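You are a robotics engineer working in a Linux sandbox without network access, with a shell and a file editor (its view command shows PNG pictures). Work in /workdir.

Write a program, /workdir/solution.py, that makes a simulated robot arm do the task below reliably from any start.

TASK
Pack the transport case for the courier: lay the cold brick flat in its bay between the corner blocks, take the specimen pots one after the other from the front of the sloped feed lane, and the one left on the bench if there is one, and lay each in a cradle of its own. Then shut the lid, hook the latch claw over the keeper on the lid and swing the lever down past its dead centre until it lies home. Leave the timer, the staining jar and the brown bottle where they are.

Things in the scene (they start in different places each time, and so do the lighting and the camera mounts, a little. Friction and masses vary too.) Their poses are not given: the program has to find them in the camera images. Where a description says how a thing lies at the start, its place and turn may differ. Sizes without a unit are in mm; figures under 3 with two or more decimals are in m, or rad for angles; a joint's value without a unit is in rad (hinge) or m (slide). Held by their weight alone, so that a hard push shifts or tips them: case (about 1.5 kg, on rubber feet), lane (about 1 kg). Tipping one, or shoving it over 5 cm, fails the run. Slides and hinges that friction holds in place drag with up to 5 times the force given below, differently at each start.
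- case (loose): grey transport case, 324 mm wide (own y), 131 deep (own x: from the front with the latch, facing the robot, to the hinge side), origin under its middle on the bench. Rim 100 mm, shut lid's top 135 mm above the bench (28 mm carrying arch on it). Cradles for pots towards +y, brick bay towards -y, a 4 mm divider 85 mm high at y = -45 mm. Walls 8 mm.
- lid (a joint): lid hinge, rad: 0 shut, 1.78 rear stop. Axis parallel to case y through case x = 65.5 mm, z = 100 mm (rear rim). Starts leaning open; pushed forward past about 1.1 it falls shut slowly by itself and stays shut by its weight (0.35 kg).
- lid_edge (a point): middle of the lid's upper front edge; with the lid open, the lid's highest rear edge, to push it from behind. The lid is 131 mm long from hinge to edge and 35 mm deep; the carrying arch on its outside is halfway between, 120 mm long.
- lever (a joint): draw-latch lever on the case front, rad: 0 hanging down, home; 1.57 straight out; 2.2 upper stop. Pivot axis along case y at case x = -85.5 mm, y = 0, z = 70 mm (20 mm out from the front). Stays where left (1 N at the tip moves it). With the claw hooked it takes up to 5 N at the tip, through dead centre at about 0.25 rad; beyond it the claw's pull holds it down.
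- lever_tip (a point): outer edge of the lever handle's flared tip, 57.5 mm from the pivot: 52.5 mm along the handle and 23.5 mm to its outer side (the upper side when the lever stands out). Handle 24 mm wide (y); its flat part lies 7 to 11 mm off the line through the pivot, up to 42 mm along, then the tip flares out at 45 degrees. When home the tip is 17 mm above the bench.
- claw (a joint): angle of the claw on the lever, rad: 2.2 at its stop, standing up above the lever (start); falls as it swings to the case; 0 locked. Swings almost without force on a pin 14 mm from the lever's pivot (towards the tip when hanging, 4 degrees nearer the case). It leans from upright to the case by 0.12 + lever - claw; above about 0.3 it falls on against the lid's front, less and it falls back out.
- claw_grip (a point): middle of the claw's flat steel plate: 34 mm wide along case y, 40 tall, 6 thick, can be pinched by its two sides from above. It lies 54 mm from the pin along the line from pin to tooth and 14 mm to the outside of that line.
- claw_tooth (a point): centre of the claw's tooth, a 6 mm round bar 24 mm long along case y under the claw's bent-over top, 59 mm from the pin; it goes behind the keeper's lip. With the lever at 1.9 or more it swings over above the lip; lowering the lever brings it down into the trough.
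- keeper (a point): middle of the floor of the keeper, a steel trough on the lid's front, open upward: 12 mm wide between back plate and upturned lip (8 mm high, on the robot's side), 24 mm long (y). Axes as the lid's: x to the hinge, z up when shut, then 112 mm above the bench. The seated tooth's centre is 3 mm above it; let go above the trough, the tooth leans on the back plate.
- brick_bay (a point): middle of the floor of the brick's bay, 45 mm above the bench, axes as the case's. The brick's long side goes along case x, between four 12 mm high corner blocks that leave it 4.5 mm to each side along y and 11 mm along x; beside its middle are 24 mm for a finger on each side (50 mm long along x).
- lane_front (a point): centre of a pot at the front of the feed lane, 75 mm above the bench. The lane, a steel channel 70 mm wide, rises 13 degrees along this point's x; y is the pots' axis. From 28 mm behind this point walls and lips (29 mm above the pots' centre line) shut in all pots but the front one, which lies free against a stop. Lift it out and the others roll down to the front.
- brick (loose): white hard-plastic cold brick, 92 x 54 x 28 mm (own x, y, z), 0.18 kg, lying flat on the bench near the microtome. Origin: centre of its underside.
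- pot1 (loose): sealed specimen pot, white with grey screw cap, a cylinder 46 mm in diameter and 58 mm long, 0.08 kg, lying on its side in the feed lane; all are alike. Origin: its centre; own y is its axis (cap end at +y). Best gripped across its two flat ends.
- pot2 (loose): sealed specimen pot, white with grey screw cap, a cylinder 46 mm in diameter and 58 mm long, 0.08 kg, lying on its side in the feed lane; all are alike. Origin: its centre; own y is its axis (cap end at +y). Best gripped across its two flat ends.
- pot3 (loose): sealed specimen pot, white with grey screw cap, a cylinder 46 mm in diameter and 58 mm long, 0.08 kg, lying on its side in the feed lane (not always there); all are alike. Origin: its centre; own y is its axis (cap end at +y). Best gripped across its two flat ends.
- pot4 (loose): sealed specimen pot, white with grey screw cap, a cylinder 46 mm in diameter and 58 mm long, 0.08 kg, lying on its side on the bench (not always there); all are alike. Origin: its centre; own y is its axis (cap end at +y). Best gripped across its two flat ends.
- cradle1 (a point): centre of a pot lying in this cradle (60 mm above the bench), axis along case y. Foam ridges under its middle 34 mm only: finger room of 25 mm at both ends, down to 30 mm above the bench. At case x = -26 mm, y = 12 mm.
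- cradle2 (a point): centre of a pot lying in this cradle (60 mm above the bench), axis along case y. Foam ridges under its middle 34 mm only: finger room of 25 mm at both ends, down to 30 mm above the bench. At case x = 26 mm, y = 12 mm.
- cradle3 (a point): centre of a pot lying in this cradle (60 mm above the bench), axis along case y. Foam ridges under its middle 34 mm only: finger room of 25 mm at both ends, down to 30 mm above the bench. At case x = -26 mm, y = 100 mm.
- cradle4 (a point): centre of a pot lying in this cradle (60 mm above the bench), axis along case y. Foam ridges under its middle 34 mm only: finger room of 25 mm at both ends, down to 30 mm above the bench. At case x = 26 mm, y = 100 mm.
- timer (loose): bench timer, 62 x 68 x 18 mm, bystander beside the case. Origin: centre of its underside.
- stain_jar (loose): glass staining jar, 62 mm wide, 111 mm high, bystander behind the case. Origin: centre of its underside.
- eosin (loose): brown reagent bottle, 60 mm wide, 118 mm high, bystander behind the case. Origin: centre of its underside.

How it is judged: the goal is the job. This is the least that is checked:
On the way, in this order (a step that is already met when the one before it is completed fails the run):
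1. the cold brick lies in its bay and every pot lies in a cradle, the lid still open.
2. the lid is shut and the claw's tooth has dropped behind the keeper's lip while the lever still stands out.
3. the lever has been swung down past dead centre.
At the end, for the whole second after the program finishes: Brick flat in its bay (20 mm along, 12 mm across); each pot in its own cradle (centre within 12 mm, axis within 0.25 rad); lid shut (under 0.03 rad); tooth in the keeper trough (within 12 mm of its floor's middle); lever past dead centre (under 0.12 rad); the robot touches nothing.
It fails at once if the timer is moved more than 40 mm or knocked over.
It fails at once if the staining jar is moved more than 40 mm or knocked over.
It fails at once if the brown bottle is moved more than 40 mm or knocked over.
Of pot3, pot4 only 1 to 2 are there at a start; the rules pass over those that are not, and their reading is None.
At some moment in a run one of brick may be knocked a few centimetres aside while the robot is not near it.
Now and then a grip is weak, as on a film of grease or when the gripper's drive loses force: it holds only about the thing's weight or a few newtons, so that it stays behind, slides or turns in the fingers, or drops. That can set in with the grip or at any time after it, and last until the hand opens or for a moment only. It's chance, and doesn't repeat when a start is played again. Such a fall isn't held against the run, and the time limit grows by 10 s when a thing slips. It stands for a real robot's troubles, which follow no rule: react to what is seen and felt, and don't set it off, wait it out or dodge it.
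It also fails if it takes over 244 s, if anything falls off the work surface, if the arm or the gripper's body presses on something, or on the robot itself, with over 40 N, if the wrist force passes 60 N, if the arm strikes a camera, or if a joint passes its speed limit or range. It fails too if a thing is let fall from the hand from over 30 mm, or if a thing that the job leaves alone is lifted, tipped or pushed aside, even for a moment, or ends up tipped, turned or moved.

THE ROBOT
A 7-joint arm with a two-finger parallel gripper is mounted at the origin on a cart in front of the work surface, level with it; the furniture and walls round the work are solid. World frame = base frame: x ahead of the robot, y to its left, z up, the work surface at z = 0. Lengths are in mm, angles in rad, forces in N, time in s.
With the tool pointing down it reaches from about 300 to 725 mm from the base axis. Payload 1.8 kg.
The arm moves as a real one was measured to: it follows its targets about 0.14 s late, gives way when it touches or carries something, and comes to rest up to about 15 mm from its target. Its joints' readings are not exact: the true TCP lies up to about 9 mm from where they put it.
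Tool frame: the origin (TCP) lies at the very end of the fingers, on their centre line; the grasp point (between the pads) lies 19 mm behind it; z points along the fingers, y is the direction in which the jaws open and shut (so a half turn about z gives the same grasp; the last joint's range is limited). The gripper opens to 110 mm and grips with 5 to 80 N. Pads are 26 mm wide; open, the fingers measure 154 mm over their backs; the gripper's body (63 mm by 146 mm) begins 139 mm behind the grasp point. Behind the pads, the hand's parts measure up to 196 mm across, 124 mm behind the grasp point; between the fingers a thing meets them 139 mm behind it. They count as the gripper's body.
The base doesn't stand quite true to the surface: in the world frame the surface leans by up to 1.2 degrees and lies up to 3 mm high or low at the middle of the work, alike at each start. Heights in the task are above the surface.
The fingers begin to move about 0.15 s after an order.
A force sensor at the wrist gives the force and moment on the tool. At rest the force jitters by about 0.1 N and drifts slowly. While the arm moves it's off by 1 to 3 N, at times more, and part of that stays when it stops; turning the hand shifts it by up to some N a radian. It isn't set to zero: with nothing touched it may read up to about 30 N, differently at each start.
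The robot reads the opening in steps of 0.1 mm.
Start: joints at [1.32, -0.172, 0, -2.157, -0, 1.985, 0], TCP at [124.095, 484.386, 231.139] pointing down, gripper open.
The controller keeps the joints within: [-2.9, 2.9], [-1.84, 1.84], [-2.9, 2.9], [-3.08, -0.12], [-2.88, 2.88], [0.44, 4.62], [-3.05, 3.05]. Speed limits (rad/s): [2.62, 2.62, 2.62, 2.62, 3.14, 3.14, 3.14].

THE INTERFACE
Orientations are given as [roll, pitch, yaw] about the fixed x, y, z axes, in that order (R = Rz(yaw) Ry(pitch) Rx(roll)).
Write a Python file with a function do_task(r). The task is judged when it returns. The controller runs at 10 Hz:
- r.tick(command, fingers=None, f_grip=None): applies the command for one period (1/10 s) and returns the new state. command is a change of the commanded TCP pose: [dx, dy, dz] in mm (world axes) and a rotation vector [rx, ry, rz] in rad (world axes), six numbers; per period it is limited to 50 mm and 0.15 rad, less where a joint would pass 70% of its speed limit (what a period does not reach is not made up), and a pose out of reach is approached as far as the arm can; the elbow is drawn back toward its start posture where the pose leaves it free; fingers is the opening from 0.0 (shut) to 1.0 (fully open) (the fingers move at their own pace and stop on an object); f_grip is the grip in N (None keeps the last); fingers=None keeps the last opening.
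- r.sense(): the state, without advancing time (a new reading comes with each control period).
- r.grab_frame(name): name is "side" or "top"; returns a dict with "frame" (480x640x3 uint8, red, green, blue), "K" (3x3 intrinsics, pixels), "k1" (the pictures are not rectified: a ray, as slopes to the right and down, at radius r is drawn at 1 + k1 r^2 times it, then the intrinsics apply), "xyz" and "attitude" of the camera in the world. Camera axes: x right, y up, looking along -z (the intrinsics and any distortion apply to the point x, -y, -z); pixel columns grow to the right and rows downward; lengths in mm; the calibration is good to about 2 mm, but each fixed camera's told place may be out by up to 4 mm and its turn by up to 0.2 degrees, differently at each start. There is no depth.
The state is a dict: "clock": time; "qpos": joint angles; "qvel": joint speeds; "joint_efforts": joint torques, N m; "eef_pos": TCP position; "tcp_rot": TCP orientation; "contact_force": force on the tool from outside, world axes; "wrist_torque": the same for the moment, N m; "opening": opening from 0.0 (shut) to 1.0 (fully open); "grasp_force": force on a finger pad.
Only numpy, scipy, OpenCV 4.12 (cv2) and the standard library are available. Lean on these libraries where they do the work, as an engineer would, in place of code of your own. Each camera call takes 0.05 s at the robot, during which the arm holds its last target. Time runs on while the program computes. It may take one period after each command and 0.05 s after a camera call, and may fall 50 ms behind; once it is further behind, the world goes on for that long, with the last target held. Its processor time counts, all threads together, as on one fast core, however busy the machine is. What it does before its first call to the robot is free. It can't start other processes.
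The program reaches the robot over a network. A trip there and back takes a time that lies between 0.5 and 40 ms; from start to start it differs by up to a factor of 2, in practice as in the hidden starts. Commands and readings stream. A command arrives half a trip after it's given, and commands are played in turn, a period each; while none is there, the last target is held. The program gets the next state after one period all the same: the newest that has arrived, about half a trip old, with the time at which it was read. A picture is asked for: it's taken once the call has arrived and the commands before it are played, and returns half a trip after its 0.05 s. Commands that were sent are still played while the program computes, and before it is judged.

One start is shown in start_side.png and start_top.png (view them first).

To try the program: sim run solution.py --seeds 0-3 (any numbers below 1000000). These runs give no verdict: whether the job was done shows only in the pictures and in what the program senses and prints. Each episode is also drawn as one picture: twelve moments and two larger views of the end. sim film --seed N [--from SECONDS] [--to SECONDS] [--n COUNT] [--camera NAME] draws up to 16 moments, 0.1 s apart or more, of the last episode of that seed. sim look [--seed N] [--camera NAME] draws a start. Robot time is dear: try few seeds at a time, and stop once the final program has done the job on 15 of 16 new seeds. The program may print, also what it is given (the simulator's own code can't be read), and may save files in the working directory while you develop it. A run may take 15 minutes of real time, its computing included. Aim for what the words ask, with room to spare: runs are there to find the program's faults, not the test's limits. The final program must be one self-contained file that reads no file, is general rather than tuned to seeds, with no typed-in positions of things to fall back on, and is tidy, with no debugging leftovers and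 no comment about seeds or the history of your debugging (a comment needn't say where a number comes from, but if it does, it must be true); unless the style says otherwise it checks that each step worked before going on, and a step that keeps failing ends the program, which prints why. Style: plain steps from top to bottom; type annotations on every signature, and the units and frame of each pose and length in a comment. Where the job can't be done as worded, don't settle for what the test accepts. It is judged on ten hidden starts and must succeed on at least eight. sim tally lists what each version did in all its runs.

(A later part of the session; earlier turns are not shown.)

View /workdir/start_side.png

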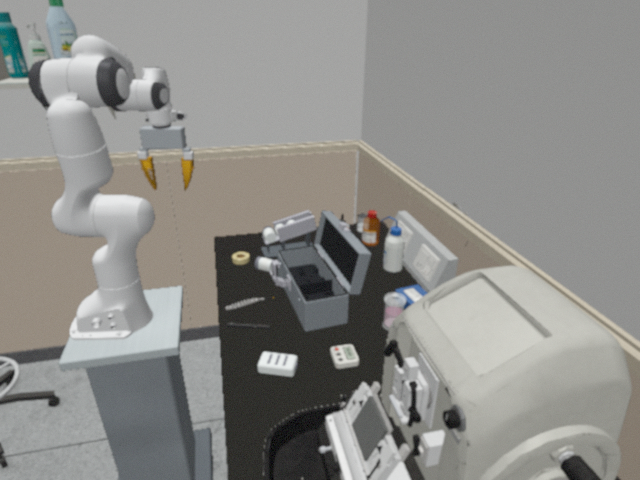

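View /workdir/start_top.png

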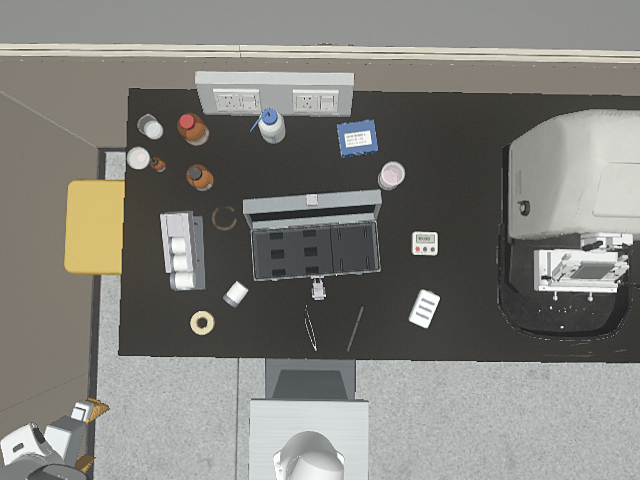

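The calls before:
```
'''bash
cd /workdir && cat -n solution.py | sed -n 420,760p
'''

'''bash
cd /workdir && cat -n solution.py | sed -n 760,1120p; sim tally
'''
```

```text
   420	    (grid([-76], (-150, -100, -50, 50, 100, 150), [100]), BENCH_GREY),
   421	    (grid((-45, 0, 45), (-172, 172), [100]), BENCH_GREY),
   422	    (grid(np.linspace(-90, -118, 5), (-6, 6), [115]), 0.75),  # latch
   423	    (grid(np.linspace(-90, -118, 5), (-28, 28), [115]), BENCH_GREY))
   424	ALONG_LANE = np.linspace(40, 160, 6)  # mm, lane x
   425	LANE_SWATCH = swatch(
   426	    (put(LANE_FRONT, grid(ALONG_LANE, (-26, 0, 26), [29])), 0.8),
   427	    (put(LANE_FRONT, grid((-16, 0, 16), (-20, -5, 10), [17])), 0.9),
   428	    (put(LANE_FRONT, grid(ALONG_LANE, [43], [29])), BENCH_GREY),
   429	    (put(LANE_FRONT, grid([181], np.linspace(-30, 30, 5), [0])), BENCH_GREY),
   430	    (grid([-36], np.linspace(-30, 30, 5), [40]), BENCH_GREY),
   431	    (grid(ALONG_LANE, [-49], [0]), BENCH_GREY),
   432	    (grid(ALONG_LANE, [-32], [0]), 0.45))
   433	
   434	
   435	def locate(top: View, pattern: Array, name: str) -> Array:
   436	    """Rough x, y, z (mm, bench frame) and yaw (rad) of a fixture that faces the robot."""
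   437	    places = grid(range(350, 720, 10), range(-450, 520, 10), [0])
   438	    place, _ = search(top, pattern, places, np.linspace(-0.6, 0.6, 13), 2.5)
   439	    near = np.linspace(-10, 10, 11)
   440	    place, score = search(top, pattern, place[:3] + grid(near, near, [0]), place[3] + near / 80, 1.2)
   441	    if score < 0.65:
   442	        raise Failure(f"the {name} was not found")
   443	    return place
   444	
   445	
   446	def fit_case(views: list[View], near: Array) -> Array:
   447	    """The open case's pose (bench frame), from a close guess."""
   448	    def outlines(p: Array) -> list[Array]:
   449	        case = near @ level((p[0], p[1], 0, p[2]))
   450	        return [view.project(put(case, part)) for view in views for part in (CASE_BODY, put(lid_pose(p[3]), LID))]
   451	
   452	    parts = [(view, view.light) for view in views for _ in range(2)]
   453	    p, matched = fit_outlines(parts, outlines, (0, 0, 0, LID_OPEN), (5, 5, 0.03, 0.03))
   454	    if matched[:2].mean() < 0.4:
   455	        raise Failure("the open case's outline was not found")
   456	    return near @ level((p[0], p[1], 0, p[2]))
   457	
   458	
   459	def fit_shut_lid(views: list[View], near: Array) -> tuple[Array, float]:
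   460	    """The case's pose (bench frame) and lid angle (rad; infinite if far from shut), from the lid's top face."""
   461	    def outlines(p: Array) -> list[Array]:
   462	        lid = near @ level((p[0], p[1], 0, p[2])) @ lid_pose(p[3])
   463	        return [view.project(put(lid, LID_TOP)) for view in views]
   464	
   465	    p, matched = fit_outlines([(view, view.light) for view in views], outlines, (0, 0, 0, 0), (3, 3, 0.02, 0.05))
   466	    return near @ level((p[0], p[1], 0, p[2])), p[3] if matched[0] > 0.6 and p[3] > -0.07 else np.inf
   467	
   468	
   469	def fit_lane(views: list[View], near: Array) -> Array:
   470	    """The lane's pose (bench frame), from a close guess."""
   471	    def outlines(p: Array) -> list[Array]:
   472	        lane = near @ level((p[0], p[1], 0, p[2]))
   473	        return [view.project(put(lane, part))
   474	                for view in views for part in (put(LANE_FRONT, LANE_CHANNEL), LANE_FOOT, put(LANE_FRONT, POT))]
   475	
   476	    parts = [(view, image) for view in views for image in (view.light, view.light, None)]
   477	    p, matched = fit_outlines(parts, outlines, (0, 0, 0), (5, 5, 0.04))
   478	    if matched[0] < 0.4:
   479	        raise Failure("the lane's outline was not found")
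   480	    return near @ level((p[0], p[1], 0, p[2]))
   481	
   482	
   483	# ---------------------------------------------------------------- brick and pots
   484	
   485	POT_RADIUS, POT_LENGTH = 23.0, 58.0  # mm
   486	POT = cylinder(POT_RADIUS, -29, 29)  # mm, from its centre, the cap towards +y
   487	UPRIGHT = pose(rotvec=(np.pi / 2, 0, 0))  # turns a lying pot cap up
   488	BRICK = grid((-46, 46), (-27, 27), (-14, 14))  # mm, from its centre
   489	# Their bright parts (mm, own frames), a little smaller than the things because rounded edges are shaded.
   490	POT_LOOKS = [cylinder(21.3, -28.5, 14.5), cylinder(21.3, -28.5, 28.5)]  # without and with the cap
   491	BRICK_LOOKS = [grid((-45.7, 45.7), (-25.5, 25.5), (-8, 14))]
   492	
   493	POT_SWATCH = swatch(
   494	    (grid((-15, 0, 15), (-22, -6, 10), [17]), 0.9),
   495	    (grid((-15, -5, 5, 15), [23], [17]), 0.55),
   496	    (grid((-28, 28), (-20, 0, 20), [0]), BENCH_GREY),
   497	    (grid((-15, 0, 15), (-38, 36), [15]), BENCH_GREY))
   498	BRICK_SWATCH = swatch(
   499	    (grid(np.linspace(-40, 40, 7), (-21, 21), [14]), 0.9),
   500	    (grid((-38, -30, 30, 38), (-8, 8), [14]), 0.9),
   501	    (grid(np.linspace(-40, 40, 7), (-36, 36), [10]), BENCH_GREY),
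   502	    (grid((-55, 55), (-18, 0, 18), [10]), BENCH_GREY))
   503	STANDING_SWATCH = swatch((put(UPRIGHT, cylinder(15, 29, 29)), 0.8), (put(UPRIGHT, cylinder(31, 0, 0)), BENCH_GREY))
   504	LATCH = grid((-128, -66), (-19, 19), (55, 152))  # mm, case frame, as it starts
   505	BAY = np.array([0, -100.7, 59])  # mm, case frame: centre of the packed brick
   506	# Centres of packed pots (mm, case frame). The pair by the wall is filled first, while there is room to lean.
   507	CRADLES = np.array([(26, 100, 60), (-26, 100, 60), (26, 12, 60), (-26, 12, 60)])
   508	BENCH_PLACES = grid(range(260, 780, 4), range(-500, 520, 4), [0])  # mm, bench frame: where things are looked for
   509	
   510	
   511	@dataclass
   512	class Scene:
   513	    """What one look shows. Poses are in the bench frame; those of brick and pots are of their centres."""
   514	    views: list[View]
   515	    case: Array
   516	    lane: Array
   517	    brick: Array
   518	    pots: list[Array]  # all that are out of the lane
   519	    in_lane: int  # number of pots in the lane
   520	    total: int  # number of pots at the first look
   521	    background: Array  # the first look's grey top picture without the loose brick and pot
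   522	    clutter: KDTree  # mm, points in the things that are left alone
   523	
   524	
   525	def over_case(case: Array, points: Array, margin: float = 0.0) -> Array:
   526	    """Which points (mm, bench frame) are over the case's body, grown by `margin` mm."""
   527	    return (abs(put(np.linalg.inv(case), points)[..., :2]) < CASE_BODY[-1, :2] + margin).all(axis=-1)
   528	
   529	
   530	def in_bay(case: Array, brick: Array) -> bool:
   531	    """Whether the brick lies flat between the corner blocks; poses in the bench frame."""
   532	    local = np.linalg.inv(case) @ brick
   533	    return bool((abs(local[:3, 3] - BAY) < (14, 7, 6)).all() and abs(local[0, 0]) > np.cos(0.15))
   534	
   535	
   536	def cradle_of(case: Array, pot: Array) -> int | None:
   537	    """Number of the cradle that the pot lies in, if any; poses in the bench frame."""
   538	    local = np.linalg.inv(case) @ pot
   539	    fits = (abs(local[:3, 3] - CRADLES) < (7, 9, 12)).all(axis=1) & (abs(local[1, 1]) > np.cos(0.15))
   540	    return int(fits.argmax()) if fits.any() else None
   541	
   542	
   543	def paint(image: Array, view: View, points: Array, border: int, value: float = 0.0) -> None:
   544	    """Paint over the hull of these points (mm, bench frame) and `border` pixels round it."""
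   545	    hull = cv2.convexHull(view.project(points).round().astype(np.int32))
   546	    cv2.fillConvexPoly(image, hull, value)
   547	    cv2.polylines(image, [hull], True, value, 2 * border)
   548	
   549	
   550	def likely_places(top: View, case: Array, mask: Array, on_bench: float, packed: float) -> Array:
   551	    """Centres (mm, bench frame) well inside the mask's blobs, at these heights (mm) outside and inside the case."""
   552	    points = np.vstack([BENCH_PLACES[over_case(case, BENCH_PLACES)] + packed * UP,
   553	                        BENCH_PLACES[~over_case(case, BENCH_PLACES, 12)] + on_bench * UP])
   554	    return points[sample(cv2.erode(mask, np.ones((7, 7))), top.project(points)) > 0]
   555	
   556	
   557	def fit_thing(views: list[View], case: Array, shapes: list[Array], near: Array, askew: bool) -> tuple[float, Array]:
   558	    """Matched share of outline and pose (bench frame) of a loose thing, from a close guess.
   559	
   560	    `shapes` are its bright convex parts (mm, own frame). Unless `askew`, it keeps the guess's height and tilt.
   561	    """
   562	    top, side = views
   563	    near_wall = grid((-65.5, 65.5), (-162, -154), (3, 100))  # mm, case frame
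   564	    hider = side.project(put(case, near_wall if over_case(case, near[:3, 3]) else CASE_BODY))
   565	
   566	    def outlines(change: Array) -> list[Array]:
   567	        placed = [put(shifted(near, change), shape) for shape in shapes]
   568	        return [top.project(points) for points in placed] + [side.project(placed[0]), hider]
   569	
   570	    parts = [(None, top.grey)] * len(shapes) + [(side, side.light), (side, None)]
   571	    spread = (4, 4, 10, 0.2, 0.2, 0.15) if askew else (4, 4, 0.3, 0.003, 0.003, 0.15)
   572	    change, matched = fit_outlines(parts, outlines, np.zeros(6), spread, (2.5, 2, 1.5))
   573	    return (matched[:-1].mean() + matched[-1]) / 2, shifted(near, change)
   574	
   575	
   576	def fit_fallen(views: list[View], case: Array, shapes: list[Array], near: Array,
   577	               turns: list[Numbers]) -> tuple[float, Array]:
   578	    """As `fit_thing`, for a thing that may lie on others: tries several heights and turns (rad, own axes)."""
   579	    sight = near[:3, 3] - views[0].camera[:3, 3]
   580	    fits = [fit_thing(views, case, shapes, shifted(near, sight / sight[2] * rise) @ pose(rotvec=turn), True)
   581	            for rise, turn in itertools.product((3, 22, 42), turns)]
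   582	    return max(fits, key=lambda fit: fit[0])
   583	
   584	
   585	def find_brick(views: list[View], case: Array, mask: Array) -> Array:
   586	    """The brick's pose (bench frame), looked for in the mask's blobs."""
   587	    places = likely_places(views[0], case, mask, BRICK[-1, 2], BAY[2])
   588	    place, score = search(views[0], BRICK_SWATCH, places, np.linspace(-np.pi / 2, np.pi / 2, 25), 0.8)
   589	    if score < 0.75:
   590	        raise Failure("the brick was not found")
   591	    _, brick = fit_thing(views, case, BRICK_LOOKS, level(place), False)
   592	    if over_case(case, brick[:3, 3]) and not in_bay(case, brick):
   593	        tilts = [(0, 0, 0), (0.4, 0, 0), (-0.4, 0, 0), (0, 0.4, 0), (0, -0.4, 0)]
   594	        _, brick = fit_fallen(views, case, BRICK_LOOKS, brick, tilts)
   595	    return brick
   596	
   597	
   598	def find_pot(views: list[View], case: Array, mask: Array, least: float) -> Array | None:
   599	    """Pose (bench frame) of the clearest pot in the mask's blobs, if its correlation is at `least` this."""
   600	    places = likely_places(views[0], case, mask, POT_RADIUS, CRADLES[0, 2])
   601	    place, score = search(views[0], POT_SWATCH, places, np.linspace(-np.pi, np.pi, 33), 0.8)
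   602	    if score < least:
   603	        return None
   604	    share, pot = fit_thing(views, case, POT_LOOKS, level(place), False)
   605	    inside = bool(over_case(case, pot[:3, 3]))
   606	    if inside and cradle_of(case, pot) is None:
   607	        share, pot = fit_fallen(views, case, POT_LOOKS, pot, [(0, 0, 0), (0.5, 0, 0), (-0.5, 0, 0)])
   608	    if score < 0.88:  # it may stand on end
   609	        nearby = places[np.linalg.norm(places - place[:3], axis=1) < 25]
   610	        place, _ = search(views[0], STANDING_SWATCH, nearby + 6 * UP, [0], 0.8)
   611	        standing_share, standing = fit_thing(views, case, [POT], level(place) @ UPRIGHT, inside)
   612	        if standing_share > share:
   613	            return standing
   614	    return pot
   615	
   616	
   617	def count_in_lane(top: View, lane: Array) -> int:
   618	    """Number of pots queued from the lane's front: the bare floor is evenly grey, a pot is shaded."""
   619	    for count in range(3):
   620	        floor = grid(np.linspace(-10, 26, 13) + 2 * POT_RADIUS * count, (0, 4, 8), [-POT_RADIUS])
   621	        greys = sample(top.grey, top.project(put(lane @ LANE_FRONT, floor))).reshape(13, 3)
   622	        if np.ptp(np.median(greys, axis=1)) < 0.07:
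   623	            return count
   624	    return 3
   625	
   626	
   627	def hide_fixtures(mask: Array, top: View, case: Array, lane: Array) -> None:
   628	    """Clear the bright parts of case and lane, and the lane's pots, from a mask of the top view."""
   629	    for points in (put(case @ lid_pose(LID_OPEN), LID), put(case, LATCH),
   630	                   put(lane @ LANE_FRONT, LANE_CHANNEL), put(lane @ LANE_FRONT, POT)):
   631	        paint(mask, top, points, 1)
   632	
   633	
   634	def find_clutter(top: View, case: Array, lane: Array, background: Array) -> Array:
   635	    """Points (mm, bench frame) filling the things that are left alone: low ones, and tall ones behind the case."""
   636	    colour = top.rgb.max(axis=2) * (background == top.grey)  # leaves out what was painted over
   637	    mask = (colour > cv2.medianBlur((255 * background).astype(np.uint8), 99) / 255 + 0.14).astype(np.uint8)
   638	    hide_fixtures(mask, top, case, lane)
   639	    paint(mask, top, put(case, CASE_BODY), 3)
   640	    paint(mask, top, put(lane, LANE_FOOT), 2)
   641	    mask = cv2.morphologyEx(mask, cv2.MORPH_OPEN, np.ones((4, 4)))
   642	    behind = BENCH_PLACES[put(np.linalg.inv(case), BENCH_PLACES)[:, 0] > 60]
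   643	    points = np.vstack([BENCH_PLACES + 15 * UP] + [behind + height * UP for height in range(30, 120, 14)])
   644	    return points[sample(mask, top.project(points)) > 0]
   645	
   646	
   647	def interpret(views: list[View], before: Scene | None) -> Scene:
   648	    """Find everything in a top and a side view, following on from the look `before`."""
   649	    top = views[0]
   650	    case = fit_case(views, before.case if before else level(locate(top, CASE_SWATCH, "case")))
   651	    lane = fit_lane(views, before.lane if before else level(locate(top, LANE_SWATCH, "lane")))
   652	
   653	    # At first a pot has to look just like one. Later, whatever is new in the picture is brick or pot.
   654	    mask = (top.grey > (before.background + 0.15 if before else 0.5)).astype(np.uint8)
   655	    hide_fixtures(mask, top, case, lane)
   656	    brick = find_brick(views, case, mask)
   657	    paint(mask, top, put(brick, BRICK), 2)
   658	    in_lane, pots = count_in_lane(top, lane), []
   659	    while in_lane + len(pots) < (before.total if before else len(CRADLES)):
   660	        pot = find_pot(views, case, mask, 0.6 if before else 0.88)
   661	        if pot is None:
   662	            break
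   663	        pots.append(pot)
   664	        paint(mask, top, put(pot, POT), 1)
   665	    if before:
   666	        return Scene(views, case, lane, brick, pots, in_lane, before.total, before.background, before.clutter)
   667	
   668	    background = top.grey.copy()
   669	    floor = np.median(sample(top.grey, top.project(put(case, grid((-25, 25), ACROSS_CASE, [45])))))
   670	    paint(background, top, put(case, CASE_BODY), 1, float(floor))
   671	    for points in [put(brick, BRICK)] + [put(pot, POT) for pot in pots]:
   672	        paint(background, top, points, 3, BENCH_GREY)
   673	    clutter = KDTree(find_clutter(top, case, lane, background))
   674	    return Scene(views, case, lane, brick, pots, in_lane, in_lane + len(pots), background, clutter)
   675	
   676	
   677	# ---------------------------------------------------------------- room for the hand
   678	
   679	# Boxes as x, y and z ranges (mm, case frame): walls, divider, floors.
   680	CASE_BOXES = [grid((-65.5, -57.5), (-162, 162), (0, 100)), grid((57.5, 65.5), (-162, 162), (0, 100)),
   681	              grid((-65.5, 65.5), (-162, -154), (0, 100)), grid((-65.5, 65.5), (154, 162), (0, 100)),
   682	              grid((-60, 60), (-47, -43), (0, 85)), grid((-60, 60), (-160, -45), (0, 45)),
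   683	              grid((-60, 60), (-45, 160), (0, 30)), LATCH]
   684	
   685	
   686	@cache
   687	def hand_points(width: float, opening: float) -> Array:
   688	    """Points (mm, tool frame) in the space that the hand sweeps between these two openings (mm)."""
   689	    depths = np.arange(0, 112, 5.0)
   690	    backs = np.interp(depths, [*FINGER_PROFILE[:, 0], 80], [*FINGER_PROFILE[:, 1], 38])
   691	    half = [grid((-FINGER_HALF_WIDTH, 0, FINGER_HALF_WIDTH), np.linspace(width / 2, opening / 2 + back, 4), [-depth])
   692	            for depth, back in zip(depths, backs)]
   693	    half.append(grid((-16, 16), (opening / 2 + 10, opening / 2 + 43), (-115, -135, -155)))
   694	    half.append(grid((-32, 0, 32), (0, 36, 73), (-158, -195, -230)))
   695	    half.append(grid((-60, 60), (0, 60), (-270, -330, -390)))
   696	    return np.vstack(half + [points * (1, -1, 1) for points in half])
   697	
   698	
   699	def clearance(scene: Scene, points: Array, moved: Array) -> float:
   700	    """Least distance (mm) from points (bench frame) to anything but the `moved` thing; negative inside."""
   701	    boxes = [(scene.case, box) for box in CASE_BOXES]
   702	    boxes += [(scene.case @ lid_pose(LID_OPEN), LID), (scene.lane @ LANE_FRONT, LANE_CHANNEL), (scene.lane, LANE_FOOT),
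   703	              (scene.lane, grid((-28, 172), (-18, 18), (0, 62))), (scene.brick, BRICK)]
   704	    outside = [abs(put(np.linalg.inv(frame), points) - box.mean(axis=0)) - np.ptp(box, axis=0) / 2
   705	               for frame, box in boxes if frame is not moved]
   706	    for pot in scene.pots + [scene.lane @ LANE_FRONT] * min(scene.in_lane, 1):
   707	        if pot is not moved:
   708	            x, y, z = put(np.linalg.inv(pot), points).T
   709	            outside.append(np.c_[np.hypot(x, z) - POT_RADIUS, abs(y) - POT_LENGTH / 2])
   710	    least = min((np.linalg.norm(np.maximum(d, 0), axis=1) + np.minimum(d.max(axis=1), 0)).min() for d in outside)
   711	    return min(least, points[:, 2].min(), scene.clutter.query(points, distance_upper_bound=25)[0].min() - 8)
   712	
   713	
   714	def room(scene: Scene, tool: Array, openings: tuple[float, float], way: Array, moved: Array) -> float:
   715	    """The hand's least clearance (mm) at `tool` (bench frame) and on leaving it along the unit vector `way`."""
   716	    points = put(tool, hand_points(*openings))
   717	    return clearance(scene, np.vstack([points + way * back for back in (0, 17, 41, 73)]), moved)
   718	
   719	
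   720	def reachable(tool: Array) -> bool:
   721	    """Whether the wrist is neither too near the shoulder nor too far from it at this tool pose (bench frame)."""
   722	    to_hand = put(tool, (0, 0, -FINGERTIPS - FLANGE)) - LINKS[0][1] * UP
   723	    along = to_hand @ tool[:3, 2]
   724	    sideways = np.linalg.norm(to_hand - along * tool[:3, 2])
   725	    return bool(225 < np.hypot(along, sideways - LINKS[6][0]) < 700)
   726	
   727	
   728	# ---------------------------------------------------------------- planning grasps
   729	
   730	GRIP = 40.0  # N
   731	CARRY_HEIGHT = 170.0  # mm above the bench, of the fingertips
   732	RELEASE_GAP = 6.0  # mm more than the thing's width
   733	POT_DEPTH, BRICK_DEPTH = 9.0, 3.0  # mm past the centre; shallow, because the fingers thicken quickly
   734	
   735	
   736	@dataclass
   737	class Grasp:
   738	    """A way to take a thing. Poses are in the bench frame."""
   739	    thing: Array
   740	    shape: Array  # mm, the thing's own frame
   741	    tool: Array
   742	    width: float  # mm between the pads when shut on the thing
   743	    opening: float  # mm between the pads on the way in
   744	    direct: bool  # whether the thing can go into its place as it is then held
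   745	    free: float = np.inf  # mm, the hand's least clearance
   746	
   747	
   748	def grasp_pose(frame: Array, depth: float, yaw: float = 0.0, pitch: float = 0.0, roll: float = 0.0) -> Array:
   749	    """Tool pose coming down on `frame` (bench frame), turned (rad), the tips `depth` mm past its origin."""
   750	    tool = frame @ hand((0, 0, 0), yaw, pitch, roll) @ pose((0, 0, depth))
   751	    return tool if tool[1, 1] <= 0 else tool @ pose(rotvec=(0, 0, np.pi))
   752	
   753	
   754	def lane_grasp(scene: Scene) -> Grasp:
   755	    """The front pot, taken by its ends square to the slope so that it clears the lane's lips."""
   756	    pot = scene.lane @ LANE_FRONT
   757	    return Grasp(pot, POT, grasp_pose(pot, POT_DEPTH), POT_LENGTH, POT_LENGTH + 22, True)
   758	
   759	
   760	def ways_to_take(thing: Array, shape: Array) -> list[tuple[Array, float, bool, float]]:
```

```text
   760	def ways_to_take(thing: Array, shape: Array) -> list[tuple[Array, float, bool, float]]:
   761	    """Tool pose (bench frame), width (mm), whether direct, and awkwardness (worth so many mm of clearance)."""
   762	    if shape is BRICK:
   763	        return [(grasp_pose(thing, BRICK_DEPTH), 54, True, 0), (grasp_pose(thing, BRICK_DEPTH, np.pi / 2), 92, False, 9)]
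   764	    x, y, z = thing[:3, 1]
   765	    if abs(z) > 0.8:  # a pot on end
   766	        return [(grasp_pose(pose(thing[:3, 3]), depth, yaw, pitch), 2 * POT_RADIUS, False, 3 * abs(pitch) - depth / 8)
   767	                for yaw in np.arange(6) * np.pi / 6 for pitch in (0, -0.3, 0.3) for depth in (0, -12)]
   768	    flat = level((*thing[:3, 3], np.arctan2(-x, y)))
   769	    sloped = flat @ pose(rotvec=(np.arcsin(z), 0, 0))
   770	    by_ends = [(grasp_pose(sloped, POT_DEPTH, 0, pitch), POT_LENGTH, True, 4 * abs(pitch))
   771	               for pitch in (0, -0.25, 0.25, -0.5, 0.5)]
   772	    across = [(grasp_pose(flat, depth, np.pi / 2, pitch, roll), 2 * POT_RADIUS, False,
   773	               9 + 3 * (abs(pitch) + abs(roll)) - depth / 4)
   774	              for pitch in (0, -0.3, 0.3) for roll in (0, -0.4, 0.4) for depth in (8, 0)]
   775	    return by_ends + across
   776	
   777	
   778	def plan_grasp(scene: Scene, thing: Array, failed: list[Array]) -> Grasp:
   779	    """The best grasp of the brick or a loose pot, shunning the `failed` tool poses; all in the bench frame."""
   780	    shape = BRICK if thing is scene.brick else POT
   781	    options = []
   782	    for (tool, width, direct, awkward), spare in itertools.product(ways_to_take(thing, shape), (18, 12, 7)):
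   783	        if reachable(tool) and reachable(tool @ pose((0, 0, -70))):
   784	            free = room(scene, tool, (width, width + spare), -tool[:3, 2], thing)
   785	            tried = sum((abs(gap(tool, other)) < (6, 6, 6, 0.15, 0.15, 0.15)).all() for other in failed)
   786	            merit = min(free, spare / 2) + 2 * min(free - 2, 0) - awkward - 4 * tried
   787	            options.append((merit, Grasp(thing, shape, tool, width, width + spare, direct, free)))
   788	    if not options:
   789	        raise Failure(f"the thing at {thing[:3, 3].round()} mm is out of reach")
   790	    return max(options, key=lambda option: option[0])[1]
   791	
   792	
   793	def plan_release(scene: Scene, grasp: Grasp, seat: Array) -> Array:
   794	    """The roomiest tool pose (bench frame) that lays the held thing at `seat` (mm, case frame).
   795	
   796	    Next to an end wall the hand leans away from it a little.
   797	    """
   798	    depth, shifts = (BRICK_DEPTH, [0]) if grasp.shape is BRICK else (POT_DEPTH, (-3, -1.5, 0, 1.5, 3))
   799	    options = []
   800	    for shift, roll in itertools.product(shifts, (-0.06, -0.03, 0, 0.05, 0.1)):
   801	        tool = scene.case @ hand(seat + (0, shift, 15 * abs(roll)), roll=roll) @ pose((0, 0, depth))
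   802	        free = room(scene, tool, (grasp.width, grasp.width + RELEASE_GAP), UP, grasp.thing)
   803	        options.append((free - 8 * abs(roll) - 0.2 * abs(shift), tool))
   804	    return max(options, key=lambda option: option[0])[1]
   805	
   806	
   807	def plan_set_down(scene: Scene, grasp: Grasp) -> Array:
   808	    """Tool pose (bench frame) that lays the held thing on a free part of the bench, ready for a direct grasp."""
   809	    held = np.linalg.inv(grasp.tool) @ grasp.thing
   810	    yaw, pitch = 0.0, 0.0
   811	    if not grasp.direct:
   812	        yaw = np.copysign(np.pi / 2, grasp.tool[1, 0])
   813	        pitch = np.clip(np.arctan2(held[2, 1] * np.copysign(1, held[0, 1]), abs(held[0, 1])), -0.95, 0.95)
   814	    turned = hand((0, 0, 0), yaw, pitch)
   815	    points = put(turned @ held, grasp.shape)
   816	    options = []
   817	    for spot in grid((360, 390, 420), range(-240, 241, 40), [-points[:, 2].min()]):
   818	        tool = shifted(turned, spot)
   819	        if reachable(tool):
   820	            around = spot * (1, 1, 0) + grid(np.linspace(-45, 45, 5), np.linspace(-70, 70, 7), (30, 90, 150))
   821	            free = min(room(scene, tool, (grasp.width, grasp.width + 18), UP, grasp.thing), clearance(scene, around, grasp.thing))
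   822	            options.append((min(free, 12) - 0.01 * abs(put(tool, (0, 0, -400))[1]), tool))
   823	    return max(options, key=lambda option: option[0])[1]
   824	
   825	
   826	# ---------------------------------------------------------------- packing
   827	
   828	class Setback(Exception):
   829	    """A transfer has come to nothing and the hand is empty; the message says why."""
   830	
   831	
   832	def aloft(tool: Array) -> Array:
   833	    """The tool pose (bench frame), raised to at least the carrying height."""
   834	    return at_height(tool, max(CARRY_HEIGHT, tool[2, 3]))
   835	
   836	
   837	def set_fingers(arm: Arm, opening: float) -> None:
   838	    """Order an opening (mm) and wait until the fingers have stopped."""
   839	    arm.wait(0.3, opening, GRIP)
   840	    for _ in range(20):
   841	        was = arm.opening()
   842	        arm.wait(PERIOD)
   843	        if abs(arm.opening() - was) < 0.3:
   844	            return
   845	
   846	
   847	def check_held(arm: Arm, grasp: Grasp) -> None:
   848	    """Raise a Setback if the fingers have shut on nothing."""
   849	    if arm.opening() < grasp.width / 2:
   850	        raise Setback("the thing slipped out of the fingers")
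   851	
   852	
   853	def check_brick_unmoved(arm: Arm, scene: Scene) -> None:
   854	    """Raise a Setback if the side camera no longer shows the brick where it was at the last look."""
   855	    side = scene.views[1]
   856	    pixels = side.project(put(scene.brick, grid(np.linspace(-56, 56, 15), np.linspace(-37, 37, 11), [14])))
   857	    change = sample(View([arm.robot.grab_frame("side")]).grey, pixels) - sample(side.grey, pixels)
   858	    if np.mean(abs(change) > 0.25) > 0.08:
   859	        raise Setback("the brick has moved")
   860	
   861	
   862	def pick(arm: Arm, scene: Scene, grasp: Grasp) -> None:
   863	    """Take the thing and lift it to the carrying height."""
   864	    watch = partial(check_held, arm, grasp)
   865	    outside = grasp.tool @ pose((0, 0, -70))
   866	    above = aloft(outside)
   867	    arm.travel(above, opening=grasp.opening)
   868	    arm.travel(outside, 200, within=2)
   869	    if grasp.shape is BRICK and not over_case(scene.case, grasp.thing[:3, 3]):
   870	        check_brick_unmoved(arm, scene)
   871	
   872	    arm.move(grasp.tool, 90, within=1, limit=7)
   873	    trouble = None
   874	    if np.linalg.norm(gap(grasp.tool, arm.tcp())[:3]) > 12:
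   875	        trouble = "the fingers were stopped on the way in"
   876	    else:
   877	        set_fingers(arm, 0)
   878	        if not (-7 if grasp.direct else -15) < arm.opening() - grasp.width < 1:  # the pads are soft
   879	            trouble = "the fingers did not shut on the thing as planned"
   880	        elif arm.state["grasp_force"] < GRIP / 3:
   881	            trouble = "the grip is too weak"
   882	        elif not arm.move(outside, 130, limit=12, watch=watch):
   883	            trouble = "the thing is caught"
   884	            arm.move(grasp.tool, 90, within=2, limit=6)
   885	    if trouble:
   886	        set_fingers(arm, grasp.opening)
   887	        arm.travel(outside, 130)
   888	        raise Setback(trouble)
   889	    arm.travel(above, watch=watch)
   890	
   891	
   892	def lower(arm: Arm, grasp: Grasp, tool: Array) -> float:
   893	    """Carry the held thing over `tool` (bench frame) and lower it by feel; returns how far short (mm) it stopped."""
   894	    watch = partial(check_held, arm, grasp)
   895	    arm.travel(at_height(tool, CARRY_HEIGHT), watch=watch)
   896	    if arm.move(shifted(tool, 85 * UP), 200, within=1.5, limit=10, watch=watch):
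   897	        arm.move(tool, 90, within=1, limit=6, watch=watch)
   898	    return arm.tcp()[2, 3] - tool[2, 3]
   899	
   900	
   901	def transfer(arm: Arm, scene: Scene, grasp: Grasp, seat: Array) -> None:
   902	    """Move a thing to `seat` (mm, case frame), or else to the bench for a better grasp."""
   903	    if grasp.free < -4:
   904	        raise Failure(f"there is no room to grasp the thing at {grasp.thing[:3, 3].round()} mm")
   905	    release = plan_release(scene, grasp, seat) if grasp.direct else None
   906	    pick(arm, scene, grasp)
   907	    if release is not None and lower(arm, grasp, release) < 20:
   908	        set_fingers(arm, grasp.width + RELEASE_GAP)
   909	        return
   910	    arm.travel(aloft(arm.aim()), 150)
   911	    if lower(arm, grasp, plan_set_down(scene, grasp)) > 45:
   912	        raise Failure("the thing could not be laid down on the bench")
   913	    set_fingers(arm, grasp.width + 18)
   914	    arm.travel(arm.aim() @ pose((0, 0, -50)), 130)
   915	
   916	
   917	def drag(arm: Arm, scene: Scene, grasp: Grasp, seat: Array) -> None:
   918	    """Press the shut fingertips on a thing that lies beside `seat` (mm, case frame) and slide it there."""
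   919	    centre = put(np.linalg.inv(scene.case), grasp.thing[:3, 3])
   920	    start = scene.case @ hand(centre + (grasp.shape[:, 2].max() + 10) * UP)
   921	    way = scene.case[:3, :3] @ ((seat - centre) * (1, 1, 0))
   922	    length, way = np.linalg.norm(way) + 4, way / np.linalg.norm(way)  # the first few mm only rock it
   923	    arm.travel(at_height(start, CARRY_HEIGHT), opening=0)
   924	    arm.move(start, 120, within=1.5, limit=6)
   925	    arm.wait(0.3)
   926	    arm.tare, sag, done = arm.state["contact_force"], arm.sag, 0.0
   927	    for _ in range(70):
   928	        pressure, here = arm.force()[2], arm.tcp()[:3, 3]
   929	        if (here - start[:3, 3]) @ way > length - 1.5 or np.linalg.norm(arm.force()[:2]) > 9 or here[2] < seat[2]:
   930	            break
   931	        if pressure > 4:
   932	            done = min(done + 1.5, length)
   933	        arm.step(at_height(shifted(start, way * done), here[2] + np.clip(pressure - 7, -5, 5)))
   934	    arm.relax(sag)
   935	
   936	
   937	def seat_beside(scene: Scene, thing: Array, seats: list[Array]) -> Array | None:
   938	    """The one of these seats (mm, case frame) that the thing (bench frame) lies next to and in line with, if any."""
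   939	    local = np.linalg.inv(scene.case) @ thing
   940	    near = [seat for seat in seats if (abs(local[:3, 3] - seat) < (14, 40, 22)).all()]
   941	    return near[0] if near and abs(local[1, 1]) > 0.85 else None
   942	
   943	
   944	def pack(arm: Arm, cameras: list[Array]) -> Array:
   945	    """Pack brick, lane pots and loose pots, looking afresh after each move; returns the case's pose (bench frame)."""
   946	    scene = interpret(photograph(arm, cameras), None)
   947	    failed, drags = [], 0
   948	    for _ in range(12):
   949	        filled = [cradle_of(scene.case, pot) for pot in scene.pots]
   950	        strays = [pot for pot, cradle in zip(scene.pots, filled) if cradle is None]
   951	        in_the_way = [pot for pot in strays if over_case(scene.case, pot[:3, 3])]
   952	        seats = [seat for number, seat in enumerate(CRADLES) if number not in filled]
   953	        if in_the_way:
   954	            grasp = plan_grasp(scene, max(in_the_way, key=lambda pot: pot[2, 3]), failed)
   955	        elif not in_bay(scene.case, scene.brick):
   956	            grasp, seats = plan_grasp(scene, scene.brick, failed), [BAY]
   957	        elif scene.in_lane and seats:
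   958	            grasp = lane_grasp(scene)
   959	        elif strays:
   960	            grasp = plan_grasp(scene, strays[0], failed)
   961	        elif len(scene.pots) < scene.total:
   962	            raise Failure(f"only {len(scene.pots)} of the {scene.total} pots can be found")
   963	        else:
   964	            return scene.case
   965	
   966	        beside = seat_beside(scene, grasp.thing, seats)
   967	        try:
   968	            if beside is not None and drags < 2:
   969	                drags += 1
   970	                drag(arm, scene, grasp, beside)
   971	            else:
   972	                drags = 0
   973	                transfer(arm, scene, grasp, seats[0])
   974	        except Setback as setback:
   975	            failed.append(grasp.tool)
   976	            print(f"At {arm.state['clock']:.0f} s {setback}; looking again.")
   977	        arm.travel(aloft(arm.aim()), 170)
   978	        scene = interpret(photograph(arm, cameras), scene)
   979	    raise Failure("the case is still not packed after twelve moves")
   980	
   981	
   982	# ---------------------------------------------------------------- lid and latch
   983	
   984	LEVER_PIVOT = np.array([-85.5, 0, 70])  # mm, case frame
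   985	PUSH_PITCH = 0.3  # rad; keeps the hand away from what the fingertips push
   986	TRIES = 3
   987	
   988	
   989	def pusher(case: Array, corner: Numbers, side: float = 1.0) -> Array:
   990	    """Tool pose (bench frame) with the fingertips' far corner (side -1: near corner) at `corner` (mm, case frame)."""
   991	    return case @ hand(corner, pitch=PUSH_PITCH) @ pose((-side * FINGER_HALF_WIDTH, 0, 0))
   992	
   993	
   994	def on_lever(case: Array, angle: float) -> Array:
   995	    """Tool pose (bench frame) that presses on the lever at this angle (rad).
   996	
   997	    At first the fingertips ride on the lever's tip, leaning so as to push along its arc.
   998	    Once they lie flat on the flare, their corner stays in the crook of the handle.
   999	    """
  1000	    lever = pose(LEVER_PIVOT, (0, angle, 0))
  1001	    flat = np.pi / 4 + PUSH_PITCH
  1002	    if angle > flat:
  1003	        return case @ hand(put(lever, (-23.5, 0, -52.5)), pitch=np.interp(angle, (flat, 1.9), (PUSH_PITCH, -0.25)))
  1004	    return pusher(case, put(lever, (-14.3, 0, -43.3)))
  1005	
  1006	
  1007	def latch_reach(top: View, case: Array, width: float, height: float) -> float:
  1008	    """Case x (mm) out to which the latch, seen from above at `height` mm, is at least `width` mm wide."""
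  1009	    xs, ys = np.arange(-160.0, -85), np.arange(-25.0, 26)
  1010	    greys = sample(top.grey, top.project(put(case, grid(xs, ys, [height])))).reshape(len(xs), len(ys))
  1011	    wide = (greys > (greys.max() + 2 * np.median(greys)) / 3).sum(axis=1) >= width
  1012	    wide = np.convolve(wide, np.ones(4), "valid") == 4
  1013	    return xs[wide.argmax()] if wide.any() else xs[-1]
  1014	
  1015	
  1016	def claw_is_over(top: View, case: Array) -> bool:
  1017	    """Whether the claw, which is wider than the lever, leans on the lid."""
  1018	    return latch_reach(top, case, 29, 115) > -106
  1019	
  1020	
  1021	def shut_lid(arm: Arm, cameras: list[Array], case: Array) -> None:
  1022	    """Tip the lid over from behind, so that it falls shut."""
  1023	    def behind(angle: float) -> Array:
  1024	        return pusher(case, put(lid_pose(angle), (-131, 0, 35)) + (6, 0, -18), -1)
  1025	
  1026	    start = shifted(behind(LID_OPEN), 12 * case[:3, 0])
  1027	    for attempt in range(TRIES):
  1028	        arm.travel(at_height(LOOKOUT, 275), opening=0)
  1029	        arm.travel(at_height(start, 275))
  1030	        arm.travel(start, 150, within=3)
  1031	        for angle in (1.5, 1.2, 0.85 - 0.15 * attempt):
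  1032	            arm.move(behind(angle), 90, limit=12)
  1033	        arm.wait(0.3)
  1034	        arm.travel(at_height(arm.aim(), 275))
  1035	        for _ in range(4):  # the lid sinks slowly
  1036	            if fit_shut_lid(photograph(arm, cameras), case)[1] < 0.03:
  1037	                return
  1038	    raise Failure("the lid does not shut")
  1039	
  1040	
  1041	def hook_claw(arm: Arm, cameras: list[Array], case: Array) -> None:
  1042	    """Push the claw's plate until the claw falls against the lid, its tooth above the keeper."""
  1043	    for attempt in range(TRIES):
  1044	        arm.travel(pusher(case, (-140, 0, 170)))
  1045	        arm.travel(pusher(case, (-140, 0, 136)), 150, within=1.5)
  1046	        arm.move(pusher(case, (-90 + 3 * attempt, 0, 136)), 60, within=1.5, limit=5)
  1047	        arm.wait(0.3)
  1048	        arm.travel(pusher(case, (-130, 0, 170)), 120)
  1049	        if claw_is_over(photograph(arm, cameras)[0], case):
  1050	            return
  1051	    raise Failure("the claw does not stay over the keeper")
  1052	
  1053	
  1054	def swing_lever(arm: Arm, cameras: list[Array], case: Array) -> None:
  1055	    """Press the lever down along its arc until it lies home."""
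  1056	    for _ in range(TRIES):
  1057	        angle = 2.1
  1058	        arm.travel(at_height(on_lever(case, angle), 175))
  1059	        arm.travel(shifted(on_lever(case, angle), 8 * UP), 150, within=1.5)
  1060	        arm.move(on_lever(case, angle), 50, limit=10)
  1061	        sag, at_end = arm.sag, 0
  1062	        for _ in range(120):
  1063	            if np.linalg.norm(gap(on_lever(case, angle), arm.tcp())[:3]) < 14:  # wait while the lever resists
  1064	                angle = max(angle - 0.05, -0.1)
  1065	            arm.step(on_lever(case, angle))
  1066	            at_end += angle == -0.1
  1067	            if np.linalg.norm(arm.force()) > 20 or (at_end > 3 and np.linalg.norm(arm.force()) > 9) or at_end > 15:
  1068	                break
  1069	        arm.relax(sag)
  1070	        arm.travel(shifted(arm.aim(), 25 * UP - 35 * case[:3, 0]), 100)
  1071	        views = photograph(arm, cameras)
  1072	        case, lid = fit_shut_lid(views, case)
  1073	        if lid > 0.03 or not claw_is_over(views[0], case):
  1074	            raise Failure("the claw has come off the keeper")
  1075	        if latch_reach(views[0], case, 12, 20) > -115:  # home, the tip is at x = -109 mm
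  1076	            return
  1077	    raise Failure("the lever does not go home")
  1078	
  1079	
  1080	def do_task(r: Any) -> None:
  1081	    """Pack the case, shut it and latch it."""
  1082	    arm = Arm(r)
  1083	    try:
  1084	        cameras = calibrate(arm)
  1085	        case = pack(arm, cameras)
  1086	        shut_lid(arm, cameras, case)
  1087	        hook_claw(arm, cameras, case)
  1088	        swing_lever(arm, cameras, case)
  1089	        print(f"Packed, shut and latched after {arm.state['clock']:.0f} s.")
  1090	    except Failure as failure:
  1091	        print(f"Stopped after {arm.state['clock']:.0f} s: {failure}.")
versions 1-1: 1 runs
version 2, dev/cap.py: 9 runs, on seeds 1-9; peak wrist force 0 N, highest fall 0 mm, largest shift of a thing to be left alone 0 mm
version 3, dev/exp1.py: 1 runs, on seeds 0; peak wrist force 2 N, highest fall 0 mm, largest shift of a thing to be left alone 0 mm
version 4, dev/exp2.py: 1 runs, on seeds 2; peak wrist force 3 N, highest fall 0 mm, largest shift of a thing to be left alone 0 mm
version 5, dev/exp3.py: 1 runs, on seeds 9; peak wrist force 10 N, highest fall 0 mm, largest shift of a thing to be left alone 0 mm
version 6, dev/exp3.py: 3 runs, on seeds 4-6; peak wrist force 10 N, highest fall 0 mm, largest shift of a thing to be left alone 15 mm
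version 7, dev/trial.py: 1 runs, on seeds 1; peak wrist force 16 N, highest fall 1 mm, largest shift of a thing to be left alone 0 mm
version 8, dev/trial.py: 1 runs, on seeds 2; peak wrist force 9 N, highest fall 0 mm, largest shift of a thing to be left alone 0 mm
version 9, dev/trial.py: 4 runs, on seeds 3-6; peak wrist force 25 N, highest fall 113 mm, largest shift of a thing to be left alone 1 mm
version 10, dev/cap.py: 40 runs, on seeds 10-49; peak wrist force 0 N, highest fall 0 mm, largest shift of a thing to be left alone 0 mm
version 11, dev/trial.py: 1 runs, on seeds 7; peak wrist force 8 N, highest fall 35 mm, largest shift of a thing to be left alone 1 mm
version 12, dev/trial.py: 4 runs, on seeds 0,3,21,32; peak wrist force 9 N, highest fall 0 mm, largest shift of a thing to be left alone 1 mm
version 13, dev/trial.py: 5 runs, on seeds 4-6,8-9; peak wrist force 16 N, highest fall 132 mm, largest shift of a thing to be left alone 1 mm
The program as it stands hasn't run.
```

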